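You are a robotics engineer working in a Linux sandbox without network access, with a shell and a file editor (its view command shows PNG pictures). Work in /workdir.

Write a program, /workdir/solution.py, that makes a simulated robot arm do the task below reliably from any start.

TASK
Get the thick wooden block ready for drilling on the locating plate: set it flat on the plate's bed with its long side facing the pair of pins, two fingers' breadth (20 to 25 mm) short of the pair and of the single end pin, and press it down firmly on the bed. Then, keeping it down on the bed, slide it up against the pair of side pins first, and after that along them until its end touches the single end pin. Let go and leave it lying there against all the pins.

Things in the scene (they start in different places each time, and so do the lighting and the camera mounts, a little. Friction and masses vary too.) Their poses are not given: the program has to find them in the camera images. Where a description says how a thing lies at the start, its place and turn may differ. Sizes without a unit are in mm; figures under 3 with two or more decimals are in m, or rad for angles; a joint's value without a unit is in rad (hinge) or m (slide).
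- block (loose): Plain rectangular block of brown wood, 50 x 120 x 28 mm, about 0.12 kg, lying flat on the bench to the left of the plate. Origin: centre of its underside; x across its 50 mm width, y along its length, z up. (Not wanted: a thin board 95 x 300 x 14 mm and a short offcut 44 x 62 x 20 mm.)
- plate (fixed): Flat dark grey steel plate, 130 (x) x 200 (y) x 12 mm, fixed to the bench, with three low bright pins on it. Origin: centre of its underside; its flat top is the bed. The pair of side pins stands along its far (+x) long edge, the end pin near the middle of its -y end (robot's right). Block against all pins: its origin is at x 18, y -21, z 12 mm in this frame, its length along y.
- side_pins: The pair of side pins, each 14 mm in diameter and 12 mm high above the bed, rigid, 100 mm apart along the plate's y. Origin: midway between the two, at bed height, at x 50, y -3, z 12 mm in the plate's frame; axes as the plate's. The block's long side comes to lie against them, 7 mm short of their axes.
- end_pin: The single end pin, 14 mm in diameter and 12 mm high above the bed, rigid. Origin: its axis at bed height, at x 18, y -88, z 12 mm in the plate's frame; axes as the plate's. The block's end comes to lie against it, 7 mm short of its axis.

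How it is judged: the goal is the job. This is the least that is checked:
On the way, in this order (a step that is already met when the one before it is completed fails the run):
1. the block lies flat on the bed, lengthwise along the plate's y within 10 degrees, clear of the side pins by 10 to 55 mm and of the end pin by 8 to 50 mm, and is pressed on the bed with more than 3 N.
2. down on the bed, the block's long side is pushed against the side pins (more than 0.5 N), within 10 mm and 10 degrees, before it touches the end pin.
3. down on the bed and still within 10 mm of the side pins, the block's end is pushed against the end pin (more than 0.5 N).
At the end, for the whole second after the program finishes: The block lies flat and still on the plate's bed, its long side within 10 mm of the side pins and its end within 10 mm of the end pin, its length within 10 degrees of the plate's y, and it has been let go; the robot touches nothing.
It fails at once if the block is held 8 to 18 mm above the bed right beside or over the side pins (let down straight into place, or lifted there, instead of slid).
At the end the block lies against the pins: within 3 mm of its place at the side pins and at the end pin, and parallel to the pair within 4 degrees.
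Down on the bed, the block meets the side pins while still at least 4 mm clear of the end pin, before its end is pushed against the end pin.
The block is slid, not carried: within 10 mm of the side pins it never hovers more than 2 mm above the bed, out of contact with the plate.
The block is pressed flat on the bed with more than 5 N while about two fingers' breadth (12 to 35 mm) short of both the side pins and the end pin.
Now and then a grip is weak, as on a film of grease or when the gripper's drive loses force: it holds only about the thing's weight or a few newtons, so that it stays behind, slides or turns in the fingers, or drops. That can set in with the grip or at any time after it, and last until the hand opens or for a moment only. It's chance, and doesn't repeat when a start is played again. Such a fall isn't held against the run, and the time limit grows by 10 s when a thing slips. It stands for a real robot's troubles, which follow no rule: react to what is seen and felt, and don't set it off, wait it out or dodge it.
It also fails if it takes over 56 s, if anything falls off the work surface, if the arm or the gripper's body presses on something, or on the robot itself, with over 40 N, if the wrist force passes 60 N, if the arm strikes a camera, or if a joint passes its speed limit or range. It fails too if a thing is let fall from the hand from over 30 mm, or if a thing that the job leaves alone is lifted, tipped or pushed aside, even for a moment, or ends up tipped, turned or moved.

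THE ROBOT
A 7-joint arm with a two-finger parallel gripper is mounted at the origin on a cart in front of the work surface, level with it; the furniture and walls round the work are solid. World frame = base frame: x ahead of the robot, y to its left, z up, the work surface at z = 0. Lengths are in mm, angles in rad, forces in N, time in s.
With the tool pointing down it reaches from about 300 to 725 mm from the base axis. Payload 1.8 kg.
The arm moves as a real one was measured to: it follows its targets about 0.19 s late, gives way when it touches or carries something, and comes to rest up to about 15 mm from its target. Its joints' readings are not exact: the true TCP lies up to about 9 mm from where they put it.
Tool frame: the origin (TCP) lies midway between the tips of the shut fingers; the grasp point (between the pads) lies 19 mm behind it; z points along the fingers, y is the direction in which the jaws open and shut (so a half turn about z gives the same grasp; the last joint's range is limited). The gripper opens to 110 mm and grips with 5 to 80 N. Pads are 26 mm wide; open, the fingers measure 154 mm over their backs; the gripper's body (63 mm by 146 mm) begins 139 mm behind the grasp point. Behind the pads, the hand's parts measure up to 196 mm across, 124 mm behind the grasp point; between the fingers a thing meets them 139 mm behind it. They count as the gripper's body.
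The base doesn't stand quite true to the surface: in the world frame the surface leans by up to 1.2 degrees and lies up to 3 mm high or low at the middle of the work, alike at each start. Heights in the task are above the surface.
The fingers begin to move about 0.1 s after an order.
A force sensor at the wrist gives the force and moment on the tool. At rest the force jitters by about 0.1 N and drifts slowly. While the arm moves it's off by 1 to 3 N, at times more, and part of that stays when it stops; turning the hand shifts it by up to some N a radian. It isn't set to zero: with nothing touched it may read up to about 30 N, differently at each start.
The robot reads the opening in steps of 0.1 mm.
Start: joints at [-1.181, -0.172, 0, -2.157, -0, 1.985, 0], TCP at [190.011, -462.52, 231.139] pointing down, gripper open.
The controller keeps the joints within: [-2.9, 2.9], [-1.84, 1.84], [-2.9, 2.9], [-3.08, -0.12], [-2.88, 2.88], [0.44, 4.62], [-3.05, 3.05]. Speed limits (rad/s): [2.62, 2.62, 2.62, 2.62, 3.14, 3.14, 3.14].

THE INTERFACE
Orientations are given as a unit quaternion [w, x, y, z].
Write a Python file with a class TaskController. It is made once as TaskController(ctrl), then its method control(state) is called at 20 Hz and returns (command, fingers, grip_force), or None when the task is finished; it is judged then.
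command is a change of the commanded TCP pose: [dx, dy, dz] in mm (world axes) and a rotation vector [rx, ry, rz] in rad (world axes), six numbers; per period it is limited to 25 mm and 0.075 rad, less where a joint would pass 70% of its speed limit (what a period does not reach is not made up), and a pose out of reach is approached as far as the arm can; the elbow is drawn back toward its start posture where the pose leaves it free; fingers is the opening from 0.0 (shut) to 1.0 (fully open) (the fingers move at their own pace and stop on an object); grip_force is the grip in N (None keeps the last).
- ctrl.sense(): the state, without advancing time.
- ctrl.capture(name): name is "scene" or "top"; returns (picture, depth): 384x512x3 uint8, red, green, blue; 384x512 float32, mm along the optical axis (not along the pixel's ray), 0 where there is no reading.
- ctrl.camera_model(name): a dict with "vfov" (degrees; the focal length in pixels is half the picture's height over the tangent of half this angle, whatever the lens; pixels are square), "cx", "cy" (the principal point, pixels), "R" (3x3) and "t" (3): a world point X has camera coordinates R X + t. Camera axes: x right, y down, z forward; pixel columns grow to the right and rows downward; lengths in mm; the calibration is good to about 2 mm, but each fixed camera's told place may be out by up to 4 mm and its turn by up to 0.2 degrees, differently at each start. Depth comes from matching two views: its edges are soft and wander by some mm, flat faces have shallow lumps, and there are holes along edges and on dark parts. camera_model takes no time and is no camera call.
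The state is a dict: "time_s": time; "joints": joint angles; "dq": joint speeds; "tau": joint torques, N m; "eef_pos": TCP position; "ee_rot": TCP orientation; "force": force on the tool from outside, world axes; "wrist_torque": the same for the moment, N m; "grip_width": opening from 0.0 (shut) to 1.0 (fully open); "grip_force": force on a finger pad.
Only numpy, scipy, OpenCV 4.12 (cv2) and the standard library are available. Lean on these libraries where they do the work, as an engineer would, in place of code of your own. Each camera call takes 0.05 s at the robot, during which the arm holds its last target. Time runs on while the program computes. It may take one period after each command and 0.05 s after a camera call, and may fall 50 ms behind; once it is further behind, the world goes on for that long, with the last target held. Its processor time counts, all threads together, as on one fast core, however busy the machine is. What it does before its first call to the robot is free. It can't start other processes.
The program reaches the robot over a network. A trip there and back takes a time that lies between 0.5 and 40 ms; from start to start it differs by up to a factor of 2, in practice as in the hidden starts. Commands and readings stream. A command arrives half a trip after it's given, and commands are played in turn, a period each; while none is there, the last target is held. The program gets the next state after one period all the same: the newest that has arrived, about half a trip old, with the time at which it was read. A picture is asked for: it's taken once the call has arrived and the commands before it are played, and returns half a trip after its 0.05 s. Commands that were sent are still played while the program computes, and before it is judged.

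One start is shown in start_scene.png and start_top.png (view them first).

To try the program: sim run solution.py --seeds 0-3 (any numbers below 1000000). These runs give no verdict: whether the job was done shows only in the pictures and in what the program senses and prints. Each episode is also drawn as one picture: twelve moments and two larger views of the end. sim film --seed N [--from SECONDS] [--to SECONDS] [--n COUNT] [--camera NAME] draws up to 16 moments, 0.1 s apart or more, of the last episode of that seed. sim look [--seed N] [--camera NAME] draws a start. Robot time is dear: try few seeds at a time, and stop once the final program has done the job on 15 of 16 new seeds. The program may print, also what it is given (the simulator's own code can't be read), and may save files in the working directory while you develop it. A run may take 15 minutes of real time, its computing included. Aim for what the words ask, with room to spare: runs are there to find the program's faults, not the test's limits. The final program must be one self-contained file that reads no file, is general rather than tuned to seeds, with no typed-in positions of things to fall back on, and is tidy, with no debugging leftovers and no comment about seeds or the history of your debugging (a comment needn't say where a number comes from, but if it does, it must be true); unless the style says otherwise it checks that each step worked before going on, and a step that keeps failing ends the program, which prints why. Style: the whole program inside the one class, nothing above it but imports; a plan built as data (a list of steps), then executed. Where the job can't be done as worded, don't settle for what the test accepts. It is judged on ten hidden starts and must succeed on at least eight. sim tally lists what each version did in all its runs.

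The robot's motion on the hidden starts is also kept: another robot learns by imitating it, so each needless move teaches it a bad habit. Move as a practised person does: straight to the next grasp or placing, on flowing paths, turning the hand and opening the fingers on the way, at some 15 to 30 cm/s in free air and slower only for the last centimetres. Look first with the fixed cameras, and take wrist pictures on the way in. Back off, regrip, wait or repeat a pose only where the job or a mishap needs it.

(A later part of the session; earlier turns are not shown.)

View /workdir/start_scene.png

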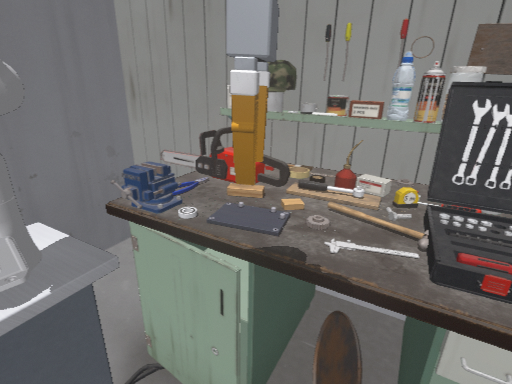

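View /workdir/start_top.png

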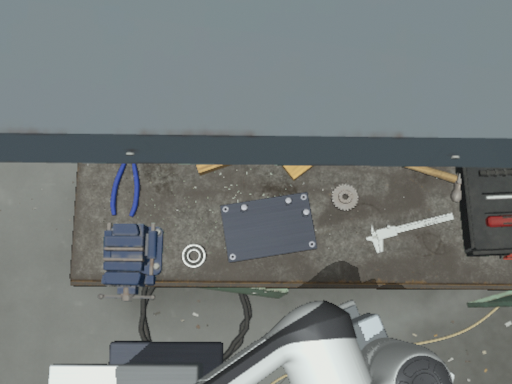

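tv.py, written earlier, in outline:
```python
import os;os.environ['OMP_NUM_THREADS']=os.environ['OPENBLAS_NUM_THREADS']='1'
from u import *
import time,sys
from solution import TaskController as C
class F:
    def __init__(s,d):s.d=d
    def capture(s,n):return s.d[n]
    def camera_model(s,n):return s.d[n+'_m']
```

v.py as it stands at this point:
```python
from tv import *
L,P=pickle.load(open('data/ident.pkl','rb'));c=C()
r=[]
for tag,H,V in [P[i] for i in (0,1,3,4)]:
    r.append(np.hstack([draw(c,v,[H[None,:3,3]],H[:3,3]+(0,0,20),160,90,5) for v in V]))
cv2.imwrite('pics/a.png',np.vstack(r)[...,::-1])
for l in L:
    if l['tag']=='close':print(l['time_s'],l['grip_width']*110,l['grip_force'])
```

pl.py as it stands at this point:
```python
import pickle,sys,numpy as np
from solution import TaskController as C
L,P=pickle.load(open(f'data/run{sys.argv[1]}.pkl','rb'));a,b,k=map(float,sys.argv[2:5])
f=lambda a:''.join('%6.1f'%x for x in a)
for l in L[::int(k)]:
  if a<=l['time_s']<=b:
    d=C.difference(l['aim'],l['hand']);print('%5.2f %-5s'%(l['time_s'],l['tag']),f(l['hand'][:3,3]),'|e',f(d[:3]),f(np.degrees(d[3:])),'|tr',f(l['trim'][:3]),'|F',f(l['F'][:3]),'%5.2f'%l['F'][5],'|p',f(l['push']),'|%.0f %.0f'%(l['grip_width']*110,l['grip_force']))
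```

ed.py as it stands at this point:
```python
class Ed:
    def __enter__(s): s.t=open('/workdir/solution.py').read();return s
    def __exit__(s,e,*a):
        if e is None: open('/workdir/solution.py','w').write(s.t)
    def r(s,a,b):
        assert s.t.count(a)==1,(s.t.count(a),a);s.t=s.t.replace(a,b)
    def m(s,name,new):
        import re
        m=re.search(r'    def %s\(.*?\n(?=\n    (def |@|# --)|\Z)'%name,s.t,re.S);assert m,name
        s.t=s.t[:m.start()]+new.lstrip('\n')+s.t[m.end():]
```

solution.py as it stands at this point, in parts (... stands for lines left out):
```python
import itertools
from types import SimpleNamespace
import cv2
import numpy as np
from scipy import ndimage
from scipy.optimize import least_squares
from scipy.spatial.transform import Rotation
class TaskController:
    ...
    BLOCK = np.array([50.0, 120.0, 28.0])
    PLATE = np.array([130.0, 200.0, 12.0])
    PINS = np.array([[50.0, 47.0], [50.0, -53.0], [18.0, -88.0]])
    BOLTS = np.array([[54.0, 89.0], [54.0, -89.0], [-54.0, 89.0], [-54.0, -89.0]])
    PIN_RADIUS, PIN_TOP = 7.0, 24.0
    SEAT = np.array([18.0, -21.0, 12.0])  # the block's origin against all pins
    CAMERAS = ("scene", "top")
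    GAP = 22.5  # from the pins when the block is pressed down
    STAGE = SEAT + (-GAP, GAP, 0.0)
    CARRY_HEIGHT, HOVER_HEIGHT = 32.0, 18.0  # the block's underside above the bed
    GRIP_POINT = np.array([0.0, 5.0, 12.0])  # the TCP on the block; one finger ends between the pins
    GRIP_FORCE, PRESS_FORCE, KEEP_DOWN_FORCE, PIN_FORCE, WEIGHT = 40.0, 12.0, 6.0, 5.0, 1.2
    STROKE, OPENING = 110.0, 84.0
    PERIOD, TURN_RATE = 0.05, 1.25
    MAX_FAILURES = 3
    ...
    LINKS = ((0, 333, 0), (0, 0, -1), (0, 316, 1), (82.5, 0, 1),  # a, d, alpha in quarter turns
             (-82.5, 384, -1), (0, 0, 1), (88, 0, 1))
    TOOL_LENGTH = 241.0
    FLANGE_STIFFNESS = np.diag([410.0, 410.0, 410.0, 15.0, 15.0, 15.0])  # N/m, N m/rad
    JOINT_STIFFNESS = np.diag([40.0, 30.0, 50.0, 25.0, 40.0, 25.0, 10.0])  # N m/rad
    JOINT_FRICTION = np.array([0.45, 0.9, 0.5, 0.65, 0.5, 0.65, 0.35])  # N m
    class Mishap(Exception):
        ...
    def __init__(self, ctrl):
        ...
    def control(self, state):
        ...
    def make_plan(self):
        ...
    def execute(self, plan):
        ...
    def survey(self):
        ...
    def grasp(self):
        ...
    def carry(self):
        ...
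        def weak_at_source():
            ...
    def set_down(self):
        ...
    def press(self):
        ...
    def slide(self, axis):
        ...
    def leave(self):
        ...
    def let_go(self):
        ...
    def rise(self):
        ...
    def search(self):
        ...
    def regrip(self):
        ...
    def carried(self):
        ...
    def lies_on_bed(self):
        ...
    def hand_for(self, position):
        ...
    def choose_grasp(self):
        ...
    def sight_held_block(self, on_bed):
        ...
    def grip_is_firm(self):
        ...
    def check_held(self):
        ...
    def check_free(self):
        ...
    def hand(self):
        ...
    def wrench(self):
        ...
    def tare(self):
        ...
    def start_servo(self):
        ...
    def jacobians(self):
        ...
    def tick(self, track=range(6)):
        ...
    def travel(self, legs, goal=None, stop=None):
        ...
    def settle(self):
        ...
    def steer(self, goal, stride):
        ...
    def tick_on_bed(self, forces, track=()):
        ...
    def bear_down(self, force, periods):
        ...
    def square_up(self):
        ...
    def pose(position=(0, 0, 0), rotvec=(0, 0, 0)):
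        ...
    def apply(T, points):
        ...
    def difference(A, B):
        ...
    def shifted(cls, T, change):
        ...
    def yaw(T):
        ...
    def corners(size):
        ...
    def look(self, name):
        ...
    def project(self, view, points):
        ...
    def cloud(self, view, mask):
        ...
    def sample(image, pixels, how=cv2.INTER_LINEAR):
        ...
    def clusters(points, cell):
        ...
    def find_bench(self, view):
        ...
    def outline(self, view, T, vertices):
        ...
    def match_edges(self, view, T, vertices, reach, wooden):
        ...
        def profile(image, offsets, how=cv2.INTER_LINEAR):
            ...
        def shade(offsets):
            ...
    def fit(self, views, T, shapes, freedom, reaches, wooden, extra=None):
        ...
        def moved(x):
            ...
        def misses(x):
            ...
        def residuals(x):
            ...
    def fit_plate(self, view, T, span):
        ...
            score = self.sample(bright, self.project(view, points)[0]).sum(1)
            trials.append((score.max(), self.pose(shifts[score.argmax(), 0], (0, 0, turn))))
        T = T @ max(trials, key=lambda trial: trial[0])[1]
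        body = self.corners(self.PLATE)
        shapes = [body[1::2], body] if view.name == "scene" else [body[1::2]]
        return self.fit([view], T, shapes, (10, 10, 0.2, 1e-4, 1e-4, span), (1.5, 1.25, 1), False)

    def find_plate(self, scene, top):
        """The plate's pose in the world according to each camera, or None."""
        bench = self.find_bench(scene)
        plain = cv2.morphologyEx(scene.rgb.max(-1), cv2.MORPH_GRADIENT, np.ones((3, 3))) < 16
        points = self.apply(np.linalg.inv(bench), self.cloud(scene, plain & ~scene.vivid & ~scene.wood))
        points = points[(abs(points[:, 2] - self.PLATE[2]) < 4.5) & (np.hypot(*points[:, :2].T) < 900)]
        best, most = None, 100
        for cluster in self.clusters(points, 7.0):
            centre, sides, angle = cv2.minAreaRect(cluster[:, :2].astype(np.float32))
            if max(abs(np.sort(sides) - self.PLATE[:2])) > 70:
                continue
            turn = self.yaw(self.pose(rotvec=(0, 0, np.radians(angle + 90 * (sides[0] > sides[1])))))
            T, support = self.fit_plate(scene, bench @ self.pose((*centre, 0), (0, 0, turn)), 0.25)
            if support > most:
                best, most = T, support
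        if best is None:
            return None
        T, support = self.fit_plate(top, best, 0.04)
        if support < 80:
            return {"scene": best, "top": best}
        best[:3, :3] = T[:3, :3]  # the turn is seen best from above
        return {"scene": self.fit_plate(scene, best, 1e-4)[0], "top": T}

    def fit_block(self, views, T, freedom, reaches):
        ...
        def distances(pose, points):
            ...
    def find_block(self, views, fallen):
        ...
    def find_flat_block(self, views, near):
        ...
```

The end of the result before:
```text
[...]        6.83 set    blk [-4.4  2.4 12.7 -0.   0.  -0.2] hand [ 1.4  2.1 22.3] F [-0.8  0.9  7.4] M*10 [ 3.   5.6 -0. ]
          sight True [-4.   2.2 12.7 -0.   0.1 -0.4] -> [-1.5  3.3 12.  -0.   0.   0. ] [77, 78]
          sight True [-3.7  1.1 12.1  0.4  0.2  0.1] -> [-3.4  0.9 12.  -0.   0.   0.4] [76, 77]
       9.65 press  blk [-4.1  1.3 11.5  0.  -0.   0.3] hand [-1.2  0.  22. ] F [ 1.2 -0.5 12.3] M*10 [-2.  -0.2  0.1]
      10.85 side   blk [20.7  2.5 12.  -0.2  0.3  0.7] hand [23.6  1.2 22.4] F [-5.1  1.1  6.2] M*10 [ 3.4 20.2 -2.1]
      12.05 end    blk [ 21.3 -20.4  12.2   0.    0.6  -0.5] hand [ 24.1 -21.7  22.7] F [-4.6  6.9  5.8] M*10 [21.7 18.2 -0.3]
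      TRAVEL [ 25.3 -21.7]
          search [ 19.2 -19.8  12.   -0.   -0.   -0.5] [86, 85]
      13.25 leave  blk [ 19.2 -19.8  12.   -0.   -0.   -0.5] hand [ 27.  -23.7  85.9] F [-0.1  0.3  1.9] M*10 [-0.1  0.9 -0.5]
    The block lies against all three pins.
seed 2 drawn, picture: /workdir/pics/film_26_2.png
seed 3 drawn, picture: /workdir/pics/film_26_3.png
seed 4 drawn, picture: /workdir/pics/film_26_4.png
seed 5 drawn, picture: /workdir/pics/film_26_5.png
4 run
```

```bash
cd /workdir; cat > v.py <<'E'
from tv import *
np.set_printoptions(precision=2)
E=[];Z=[]
def sides(c,v,T,sh,w):
    e=c.match_edges(v,T,sh,1.25,w);m=((c.project(v,c.apply(T,e.points))[0]-e.pixels)*e.normals).sum(1)
    a=np.degrees(np.arctan2(e.normals[:,1],e.normals[:,0]))
    return [np.median(m[(a>lo)&(a<hi)]) if ((a>lo)&(a<hi)).any() else np.nan for lo,hi in((-100,-60),(80,120),(-170,-110),(10,70))]
for s in range(20):
    c=C(None);c.ctrl=F(load(s))
    V=[c.look(n) for n in c.CAMERAS];P=c.find_plate(*V);v=V[0];v.extrinsic=v.extrinsic@P['scene'];e=[]
    for p in [(-54,89,12),(-54,-89,12)]:
        g=np.mgrid[-10:10.1:.5,-10:10.1:.5];X=np.stack([g[0],g[1],0*g[0]],-1)+p
        im=c.sample(v.rgb.mean(-1),c.project(v,X)[0]);w=np.clip(im-np.percentile(im,30),0,None)
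        e+=[(g[0]*w).sum()/w.sum(),(g[1]*w).sum()/w.sum()]
    b=c.corners(c.PLATE)
    E.append(e+sides(c,v,np.eye(4),b[1::2],False)+sides(c,v,np.eye(4),b,False))
print('bolts, bed far/near/left/right, body',np.nanmedian(E,0),np.nanstd(E,0),sep='\n')
for s in range(1,6):
    L,P=pickle.load(open(f'data/run{s}.pkl','rb'));v,t=P[-2][-1],P[-1][-1];T=c.pose(c.SEAT);fr=(20,20,.05,.001,.001,.1)
    a=c.fit([v],T,[c.corners(c.BLOCK)],fr,(3,1.5,1.5),True);b=c.fit([t],T,[c.corners(c.BLOCK)],fr,(3,1.5,1.5),True)
    print(s,np.array(sides(c,v,T,c.corners(c.BLOCK),True)),a[0][:2,3],c.fit_block([v],T,fr,(3,1.5,1.5))[0][:2,3],b[0][:2,3],b[1])
E
python3 v.py; python3 pl.py 5 2 10 2
```

```text
bolts, bed far/near/left/right, body
[ 1.72  1.36  1.85  0.73  0.28  0.05  0.16 -0.07  0.28  0.42  0.16  0.3 ]
[0.61 0.74 0.33 0.49 0.06 0.13 0.12 0.2  0.06 0.2  0.12 0.3 ]
1 [0.2  0.54 0.38 0.87] [ 19.04 -19.81] [ 19.   -19.82] [ 18. -21.] 0
2 [-0.16  0.8  -0.01  0.69] [ 20.84 -19.57] [ 20.78 -19.6 ] [ 18. -21.] 0
3 [0.22 0.61 0.33 0.8 ] [ 19.18 -20.45] [ 19.14 -20.47] [ 18. -21.] 0
4 [ 0.05  0.7  -0.11  0.7 ] [ 20.16 -19.62] [ 20.14 -19.61] [ 18. -21.] 0
5 [0.19 0.51 0.61 0.78] [ 19.12 -19.89] [ 19.12 -19.88] [ 19.25 -21.  ] 3
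 2.06 grasp  -93.6 117.9 133.8 |e   48.4  41.9 -21.4    0.1   0.1  -9.2 |tr   -1.1   0.4  -0.2 |F    1.6   0.0   0.6 -0.20 |p    0.0   0.0   0.0 |84 0
 2.16 grasp  -75.7 136.5 126.3 |e   47.8  40.5 -22.9    0.1   0.1  -8.8 |tr   -1.0   0.3  -0.2 |F    1.3  -0.1   0.5 -0.19 |p    0.0   0.0   0.0 |84 0
 2.26 grasp  -57.6 154.8 118.7 |e   43.5  36.0 -25.4    0.1   0.2  -7.9 |tr   -0.9   0.1  -0.3 |F    0.7  -0.4  -0.1 -0.19 |p    0.0   0.0   0.0 |84 0
 2.36 grasp  -40.1 172.5 110.6 |e   34.7  27.0 -28.7    0.1   0.2  -6.2 |tr   -0.8  -0.0  -0.4 |F    0.5  -0.1   0.4 -0.20 |p    0.0   0.0   0.0 |84 0
 2.46 grasp  -24.4 188.6 101.3 |e   22.9  14.8 -32.3    0.0   0.3  -4.2 |tr   -0.6  -0.3  -0.5 |F    1.0  -0.4   0.8 -0.20 |p    0.0   0.0   0.0 |84 0
 2.56 grasp  -12.0 201.7  90.4 |e   11.4   2.7 -34.6   -0.2   0.4  -2.3 |tr   -0.5  -0.9  -0.8 |F    2.6   0.3   0.1 -0.19 |p    0.0   0.0   0.0 |84 0
 2.66 grasp   -4.7 209.1  77.2 |e    4.1  -4.7 -33.7   -0.3   0.4  -1.0 |tr   -0.4  -1.7  -1.0 |F    2.4   1.0   0.6 -0.20 |p    0.0   0.0   0.0 |84 0
 2.76 grasp   -2.5 210.6  62.4 |e    2.0  -6.2 -29.4   -0.4   0.3  -0.2 |tr   -0.3  -2.5  -1.1 |F    1.6   0.3  -0.2 -0.18 |p    0.0   0.0   0.0 |84 0
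 2.86 grasp   -2.1 208.2  48.2 |e    1.6  -3.8 -23.6   -0.4   0.1   0.2 |tr   -0.1  -3.1  -0.9 |F    1.0  -0.1  -0.3 -0.17 |p    0.0   0.0   0.0 |84 0
 2.96 grasp   -2.3 204.9  35.7 |e    1.8  -0.5 -17.0   -0.5   0.0   0.5 |tr    0.1  -3.2  -0.5 |F    2.0  -0.6  -0.3 -0.16 |p    0.0   0.0   0.0 |84 0
 3.06 grasp   -2.5 202.9  25.3 |e    2.0   1.5 -10.6   -0.5  -0.1   0.6 |tr    0.5  -3.0   0.1 |F    1.4  -0.8  -0.4 -0.16 |p    0.0   0.0   0.0 |84 0
 3.16 grasp   -2.5 202.4  17.7 |e    2.0   2.0  -4.9   -0.4  -0.2   0.6 |tr    0.9  -2.6   0.9 |F    1.5  -1.3   0.0 -0.18 |p    0.0   0.0   0.0 |84 0
 3.26 grasp   -2.3 203.0  12.8 |e    1.8   1.4  -0.6   -0.4  -0.2   0.5 |tr    1.3  -2.3   1.8 |F    0.8  -0.4   0.1 -0.16 |p    0.0   0.0   0.0 |84 0
 3.36 grasp   -1.9 203.9  10.6 |e    1.4   0.5   1.5   -0.3  -0.2   0.3 |tr    1.7  -2.1   2.7 |F    1.2  -0.2  -0.3 -0.17 |p    0.0   0.0   0.0 |84 0
 3.46 grasp   -1.3 204.4  10.2 |e    0.8  -0.0   2.0   -0.1  -0.2   0.2 |tr    1.8  -2.1   3.0 |F   -0.0  -0.1  -0.1  0.01 |p    0.0   0.0   0.0 |84 0
 3.56 grasp   -0.8 204.7  10.0 |e    0.3  -0.3   2.2    0.0  -0.2   0.1 |tr    1.8  -2.1   3.0 |F    0.3  -0.0   0.1 -0.00 |p    0.0   0.0   0.0 |84 0
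 3.66 grasp   -0.5 204.5   9.8 |e    0.0  -0.1   2.4    0.2  -0.1   0.0 |tr    1.8  -2.1   3.0 |F    0.0   0.1  -0.0 -0.00 |p    0.0   0.0   0.0 |64 0
 3.76 carry   -0.0 203.9   9.8 |e   -0.5   0.4   2.7    0.3  -0.1  -0.0 |tr    1.7  -2.0   3.6 |F   -0.2   0.7   2.4 -0.02 |p    0.0   0.0   1.2 |48 40
 3.86 carry    0.3 203.6   9.9 |e   -0.8   0.7   4.5    0.4  -0.1  -0.1 |tr    1.5  -1.8   4.2 |F    0.1   0.1   0.3  0.01 |p    0.0   0.0   1.2 |48 40
 3.96 carry    0.6 203.1  10.2 |e   -1.0   1.2   9.2    0.5  -0.1  -0.1 |tr    1.3  -1.6   4.7 |F   -0.2   0.1  -1.2 -0.00 |p    0.0   0.0   1.2 |48 40
 4.06 carry    1.2 202.5  11.7 |e   -1.6   1.2  16.3    0.6   0.0   0.1 |tr    0.9  -1.2   5.1 |F    0.5   0.1  -1.1 -0.00 |p    0.0   0.0   1.2 |48 40
 4.16 carry    1.2 202.7  15.4 |e   -1.6  -2.2  22.7    0.3   0.1   0.6 |tr    0.6  -0.9   5.5 |F   -0.0   0.1  -2.3 -0.00 |p    0.0   0.0   1.2 |48 40
 4.26 carry    1.2 202.3  22.4 |e   -1.9 -10.3  24.3    0.1  -0.0   1.8 |tr    0.4  -0.7   5.7 |F    0.4   1.0  -1.6 -0.00 |p    0.0   0.0   1.2 |48 40
 4.36 carry    1.8 200.3  32.5 |e   -3.0 -23.0  19.1   -0.0  -0.1   3.7 |tr    0.2  -0.5   5.9 |F    0.8   0.9  -1.0  0.00 |p    0.0   0.0   1.2 |48 40
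 4.46 carry    2.3 194.8  43.7 |e   -4.3 -37.3   9.7    0.0  -0.0   5.7 |tr   -0.1  -0.4   5.8 |F    0.5   2.2  -0.4 -0.00 |p    0.0   0.0   1.2 |48 40
 4.56 carry    2.3 184.1  53.0 |e   -5.0 -48.0   0.6    0.2   0.1   7.3 |tr   -0.3  -0.4   5.5 |F    0.1   1.6  -0.2 -0.01 |p    0.0   0.0   1.2 |48 40
 4.66 carry    1.5 167.7  58.1 |e   -4.8 -52.4  -4.4    0.4   0.2   8.0 |tr   -0.4  -0.4   5.3 |F    1.3   1.4  -1.0 -0.02 |p    0.0   0.0   1.2 |48 40
 4.76 carry   -1.3 146.5  60.5 |e   -2.4 -51.1  -6.8    0.5   0.2   8.2 |tr   -0.5  -0.4   5.0 |F   -0.1   1.6  -0.7 -0.02 |p    0.0   0.0   1.2 |48 40
 4.86 carry   -4.4 123.5  61.0 |e    0.5 -47.3  -7.4    0.6   0.2   8.2 |tr   -0.5  -0.3   4.6 |F   -1.0   1.0  -0.5 -0.01 |p    0.0   0.0   1.2 |48 40
 4.96 carry   -6.7 101.4  60.5 |e    2.7 -44.1  -6.9    0.6   0.1   8.1 |tr   -0.3  -0.2   4.3 |F   -1.0   0.5  -1.4  0.00 |p    0.0   0.0   1.2 |48 40
 5.06 carry   -8.0  81.3  59.7 |e    3.8 -42.1  -6.4    0.6   0.1   7.9 |tr   -0.1   0.1   3.9 |F   -0.3   0.7  -1.1 -0.01 |p    0.0   0.0   1.2 |48 40
 5.16 carry   -8.4  62.8  59.0 |e    4.0 -38.7  -7.1    0.6   0.0   7.2 |tr    0.1   0.3   3.6 |F    0.9   0.3  -0.6 -0.01 |p    0.0   0.0   1.2 |48 40
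 5.26 carry   -8.3  45.2  58.4 |e    3.8 -31.6  -9.3    0.6  -0.0   5.9 |tr    0.4   0.5   3.3 |F    0.3   0.2  -1.1  0.00 |p    0.0   0.0   1.2 |48 40
 5.36 carry   -7.9  29.0  57.5 |e    3.5 -20.7 -12.0    0.6  -0.0   4.1 |tr    0.8   0.8   2.8 |F   -0.4   0.7  -1.3 -0.00 |p    0.0   0.0   1.2 |48 40
 5.46 carry   -6.8  15.3  55.3 |e    2.3  -8.6 -13.1    0.7   0.2   2.3 |tr    1.1   1.4   2.1 |F   -0.2   0.1  -1.5  0.01 |p    0.0   0.0   1.2 |48 40
 5.56 carry   -6.3   6.7  51.3 |e    1.8  -0.2 -11.0    0.7   0.1   1.0 |tr    1.5   2.3   1.3 |F    0.2  -0.6  -1.2  0.01 |p    0.0   0.0   1.2 |48 40
 5.66 carry   -6.2   3.5  46.4 |e    1.7   3.0  -6.7    0.5  -0.1   0.2 |tr    1.9   3.3   0.6 |F   -0.6  -0.6  -1.4  0.02 |p    0.0   0.0   1.2 |48 40
 5.76 carry   -6.6   4.0  41.8 |e    2.1   2.5  -2.2    0.3  -0.3  -0.2 |tr    2.3   4.0   0.4 |F   -0.3   0.2  -1.4  0.01 |p    0.0   0.0   1.2 |48 40
 5.86 set     -7.4   4.9  38.7 |e    2.9   1.6  -1.3    0.2  -0.5  -0.4 |tr    3.0   4.5   0.4 |F   -0.4   0.1  -0.9  0.02 |p    0.0   0.0   1.2 |48 40
 5.96 set     -6.7   6.1  37.2 |e    4.2  -1.6  -2.0    0.1  -0.5  -0.1 |tr    3.6   4.6   0.4 |F   -0.1   0.2  -0.1  0.00 |p    0.0   0.0   1.2 |48 40
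 6.12 set     -5.4   6.8  36.7 |e    6.8  -5.5  -3.7    0.1  -0.4  -0.1 |tr    3.9   4.6   0.4 |F    0.5   0.0  -0.1 -0.01 |p    0.0   0.0   1.2 |48 40
 6.22 set     -4.7   7.0  36.0 |e    6.1  -5.7  -5.1    0.0  -0.4  -0.2 |tr    4.1   4.3   0.4 |F   -0.4   0.4  -0.2 -0.01 |p    0.0   0.0   1.2 |48 40
 6.33 set     -2.1   5.3  35.1 |e    3.4  -4.1  -6.5    0.0  -0.2  -0.2 |tr    4.4   3.9   0.4 |F   -0.1   0.2   0.2 -0.01 |p    0.0   0.0   1.2 |48 40
 6.42 set     -0.4   3.9  33.1 |e    1.8  -2.7  -6.7   -0.0  -0.2  -0.0 |tr    4.7   3.3   0.4 |F    0.4   0.2  -0.1  0.01 |p    0.0   0.0   1.2 |48 40
 6.53 set      0.4   3.0  30.1 |e    0.9  -1.8  -5.9   -0.0  -0.1   0.1 |tr    5.0   2.9   0.4 |F    0.4  -0.0  -0.3  0.00 |p    0.0   0.0   1.2 |48 40
 6.62 set      0.9   2.6  27.1 |e    0.5  -1.3  -5.0    0.0  -0.0   0.1 |tr    5.1   2.5   0.4 |F    0.5   0.2  -0.2 -0.02 |p    0.0   0.0   1.2 |48 40
 6.72 set      1.2   2.3  24.4 |e    0.2  -1.0  -4.6    0.0   0.0   0.2 |tr    5.2   2.3   0.4 |F    0.0  -0.3   0.1 -0.02 |p    0.0   0.0   1.2 |48 40
 6.83 press    1.4   2.1  22.3 |e   -0.1  -0.8   0.0    0.0   0.0   0.2 |tr    5.2   2.2   0.4 |F   -0.8   0.9   7.4 -0.00 |p    0.0   0.0  -1.1 |48 40
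 6.92 press    1.8   1.8  22.3 |e   -0.4  -0.6  -0.0    0.1   0.1   0.2 |tr    5.2   2.2   0.4 |F   -0.1   0.2   2.1 -0.02 |p    0.0   0.0  -2.0 |48 40
 7.03 press    1.8   1.8  22.3 |e   -0.5  -0.6  -0.0    0.1   0.1   0.3 |tr    5.2   2.2   0.4 |F    0.2  -0.2   2.2  0.00 |p    0.0   0.0  -2.8 |48 40
 7.12 press    1.8   1.9  22.3 |e   -0.5  -0.6  -0.0    0.0   0.1   0.4 |tr    5.2   2.2   0.4 |F    0.0  -0.1   2.8  0.01 |p    0.0   0.0  -3.4 |48 40
 7.22 press    1.8   1.9  22.3 |e   -2.0  -1.8   0.0    0.0   0.0  -0.0 |tr    5.1   2.1   0.4 |F   -0.1  -0.3   3.6  0.00 |p   -1.3  -0.8  -3.4 |48 40
 7.38 press    1.8   1.9  22.3 |e   -2.9  -1.8   0.1    0.0  -0.0  -0.0 |tr    5.0   1.9   0.4 |F    0.0   0.1   4.4  0.01 |p   -1.3  -0.8  -2.9 |48 40
 7.48 press    1.5   1.5  22.2 |e   -2.7  -1.4   0.1   -0.1   0.1   0.2 |tr    4.8   1.8   0.4 |F    0.8   1.2   5.5 -0.02 |p   -1.3  -0.7  -2.0 |48 40
 7.58 press    1.1   0.7  22.3 |e   -2.2  -0.6   0.0   -0.2   0.1   0.3 |tr    4.5   1.7   0.4 |F    0.7   0.8   5.2 -0.04 |p   -1.4  -0.4  -1.1 |48 40
 7.68 press    0.6  -0.0  22.3 |e   -1.8   0.1  -0.0   -0.2   0.1   0.2 |tr    4.1   1.7   0.4 |F    0.3   0.8   4.1 -0.03 |p   -1.5   0.1  -0.5 |48 40
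 7.78 press    0.5  -0.4  22.4 |e   -1.6   0.4  -0.1   -0.3   0.2   0.2 |tr    3.7   1.7   0.4 |F    0.5   0.5   3.6 -0.02 |p   -1.4   0.4  -0.3 |48 40
 7.88 press    0.5  -0.4  22.4 |e   -1.6   0.4  -0.1   -0.3   0.2   0.1 |tr    3.3   1.9   0.4 |F    0.1   0.7   3.6 -0.05 |p   -1.4   0.4  -0.0 |48 40
 7.98 press    0.5  -0.4  22.4 |e   -1.6   0.5  -0.1   -0.3   0.2   0.1 |tr    2.9   2.0   0.4 |F   -0.4   0.6   3.3 -0.04 |p   -1.4   0.4   0.1 |48 40
 8.08 press    0.5  -0.4  22.4 |e   -1.6   0.5  -0.1   -0.3   0.2   0.0 |tr    2.5   2.1   0.4 |F   -0.3   0.5   3.1 -0.05 |p   -1.4   0.4   0.2 |48 40
 8.18 press    0.5  -0.4  22.4 |e   -1.6   0.5  -0.1   -0.3   0.2   0.0 |tr    2.1   2.2   0.4 |F   -0.2   0.4   2.9 -0.03 |p   -1.4   0.4   0.2 |48 40
 8.28 press    0.5  -0.5  22.5 |e   -1.6   0.5  -0.1   -0.4   0.2   0.0 |tr    1.7   2.3   0.4 |F   -0.2   0.7   2.9 -0.03 |p   -1.4   0.5   0.2 |48 40
 8.38 press    0.4  -0.4  22.5 |e   -1.6   0.5  -0.1   -0.4   0.2  -0.0 |tr    1.3   2.4   0.4 |F    0.1   0.8   2.8 -0.04 |p   -1.4   0.4   0.2 |48 40
 8.48 press    0.4  -0.4  22.5 |e   -1.5   0.5  -0.2   -0.4   0.3  -0.0 |tr    0.9   2.6   0.4 |F    0.2   0.4   2.7 -0.01 |p   -1.4   0.5   0.1 |48 40
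 8.58 press    0.3  -0.4  22.5 |e   -1.5   0.5  -0.2   -0.4   0.3  -0.1 |tr    0.6   2.7   0.4 |F    0.7   0.4   2.7 -0.00 |p   -1.4   0.5  -0.1 |48 40
 8.68 press    0.2  -0.4  22.5 |e   -1.3   0.5  -0.2   -0.4   0.2  -0.1 |tr    0.3   2.8   0.4 |F    0.9   0.3   2.5  0.00 |p   -1.4   0.5  -0.3 |48 40
 8.78 press   -0.0  -0.4  22.5 |e   -1.1   0.5  -0.2   -0.4   0.2  -0.1 |tr   -0.0   2.9   0.4 |F    0.7   0.2   2.9  0.01 |p   -1.4   0.6  -0.3 |48 40
 8.88 press   -0.6  -0.3  22.4 |e   -0.6   0.4  -0.1   -0.4   0.2  -0.1 |tr   -0.1   3.0   0.4 |F    0.5   0.1   3.0  0.01 |p    0.0   0.0  -1.8 |48 40
 9.05 press   -0.9  -0.2  22.4 |e   -0.2   0.3  -0.1   -0.4   0.2  -0.1 |tr   -0.1   3.0   0.4 |F    0.6  -0.0   2.9  0.01 |p    0.0   0.0  -4.8 |48 40
 9.15 press   -1.0  -0.2  22.3 |e   -0.2   0.2   0.0   -0.4   0.2  -0.1 |tr   -0.1   3.0   0.4 |F    0.4  -0.1   5.6  0.02 |p    0.0   0.0  -7.6 |48 40
 9.25 press   -1.1  -0.1  22.2 |e   -0.1   0.2   0.1   -0.4   0.2  -0.1 |tr   -0.1   3.0   0.4 |F    0.8  -0.1   7.2  0.02 |p    0.0   0.0  -9.8 |48 40
 9.35 press   -1.1  -0.0  22.1 |e   -0.0   0.1   0.2   -0.4   0.2  -0.1 |tr   -0.1   3.0   0.4 |F    1.0  -0.3   9.3  0.01 |p    0.0   0.0 -11.0 |48 40
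 9.45 press   -1.2  -0.0  22.0 |e    0.0   0.1   0.3   -0.4   0.2  -0.1 |tr   -0.1   3.0   0.4 |F    0.8  -0.5  10.9  0.02 |p    0.0   0.0 -11.6 |48 40
 9.55 press   -1.2  -0.0  22.0 |e   -0.0   0.1   0.3   -0.4   0.2  -0.1 |tr   -0.1   3.0   0.4 |F    0.9  -0.3  11.7  0.01 |p    0.0   0.0 -11.8 |48 40
 9.65 side    -1.2   0.0  22.0 |e    1.8   0.1   0.4   -0.4   0.2  -0.1 |tr   -0.1   3.0   0.4 |F    1.2  -0.5  12.3  0.01 |p    1.5   0.0 -10.6 |48 40
 9.75 side    -1.2   0.0  22.0 |e    5.2   0.1   0.4   -0.4   0.2  -0.1 |tr   -0.1   3.0   0.4 |F    0.9  -0.7  11.9  0.03 |p    1.5   0.0  -8.2 |48 40
 9.85 side    -0.9   0.0  22.1 |e    8.5   0.1   0.2   -0.4   0.2  -0.1 |tr   -0.1   3.0   0.4 |F   -0.9  -0.9   9.6 -0.03 |p    1.5   0.0  -6.6 |48 40
 9.95 side     0.1   0.2  22.2 |e   11.0  -0.1   0.1   -0.3   0.2  -0.2 |tr   -0.1   3.0   0.4 |F   -1.7  -0.4   7.7 -0.02 |p    1.5   0.0  -5.7 |48 40
```

```bash
cd /workdir; python3 - <<'E'
from ed import Ed
with Ed() as e:
    e.r('''    def find_plate(self''','''    def centre_on_bolts(self, view, T):
        """Refine the plate's place by its two near bolt heads: seen aslant, its edges mislead a little."""
        patch = np.moveaxis(np.mgrid[-10:10.1:0.5, -10:10.1:0.5, 0:1][..., 0], 0, -1)
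        for _ in range(2):
            shifts = []
            for bolt in self.BOLTS[self.BOLTS[:, 0] < 0]:
                pixels = self.project(view, self.apply(T, patch + (*bolt, self.PLATE[2])))[0]
                grey = self.sample(view.rgb, pixels).mean(-1)
                weights = np.maximum(grey - np.percentile(grey, 30), 1e-6)
                shifts.append(np.average(patch.reshape(-1, 3), 0, weights.ravel()))
            T = T @ self.pose(np.clip(shifts, -2.5, 2.5).mean(0))
        return T

    def find_plate(self''')
    e.r('''        if support < 80:
            return {"scene": best, "top": best}
        best[:3, :3] = T[:3, :3]  # the turn is seen best from above
        return {"scene": self.fit_plate(scene, best, 1e-4)[0], "top": T}
''','''        if support < 80:
            T = best.copy()
        best[:3, :3] = T[:3, :3]  # the turn is seen best from above
        return {"scene": self.centre_on_bolts(scene, self.fit_plate(scene, best, 1e-4)[0]), "top": T}
''')
E
cat > v.py <<'E'
from tv import *
np.set_printoptions(precision=2);c=C(None)
for s in range(1,6):
    L,P=pickle.load(open(f'data/run{s}.pkl','rb'));print(c.centre_on_bolts(P[0][-1],np.eye(4))[:2,3],c.fit_block([P[-2][-1]],c.pose(c.SEAT),(20,20,.05,.001,.001,.1),(3,1.5,1.5))[0][:2,3]-c.SEAT[:2])
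E
python3 v.py
```

```text
[1.39 1.34] [1.   1.18]
[0.73 1.22] [2.78 1.4 ]
[2.71 0.77] [1.14 0.53]
[2.61 1.8 ] [2.14 1.39]
[2.54 1.14] [1.12 1.12]
```

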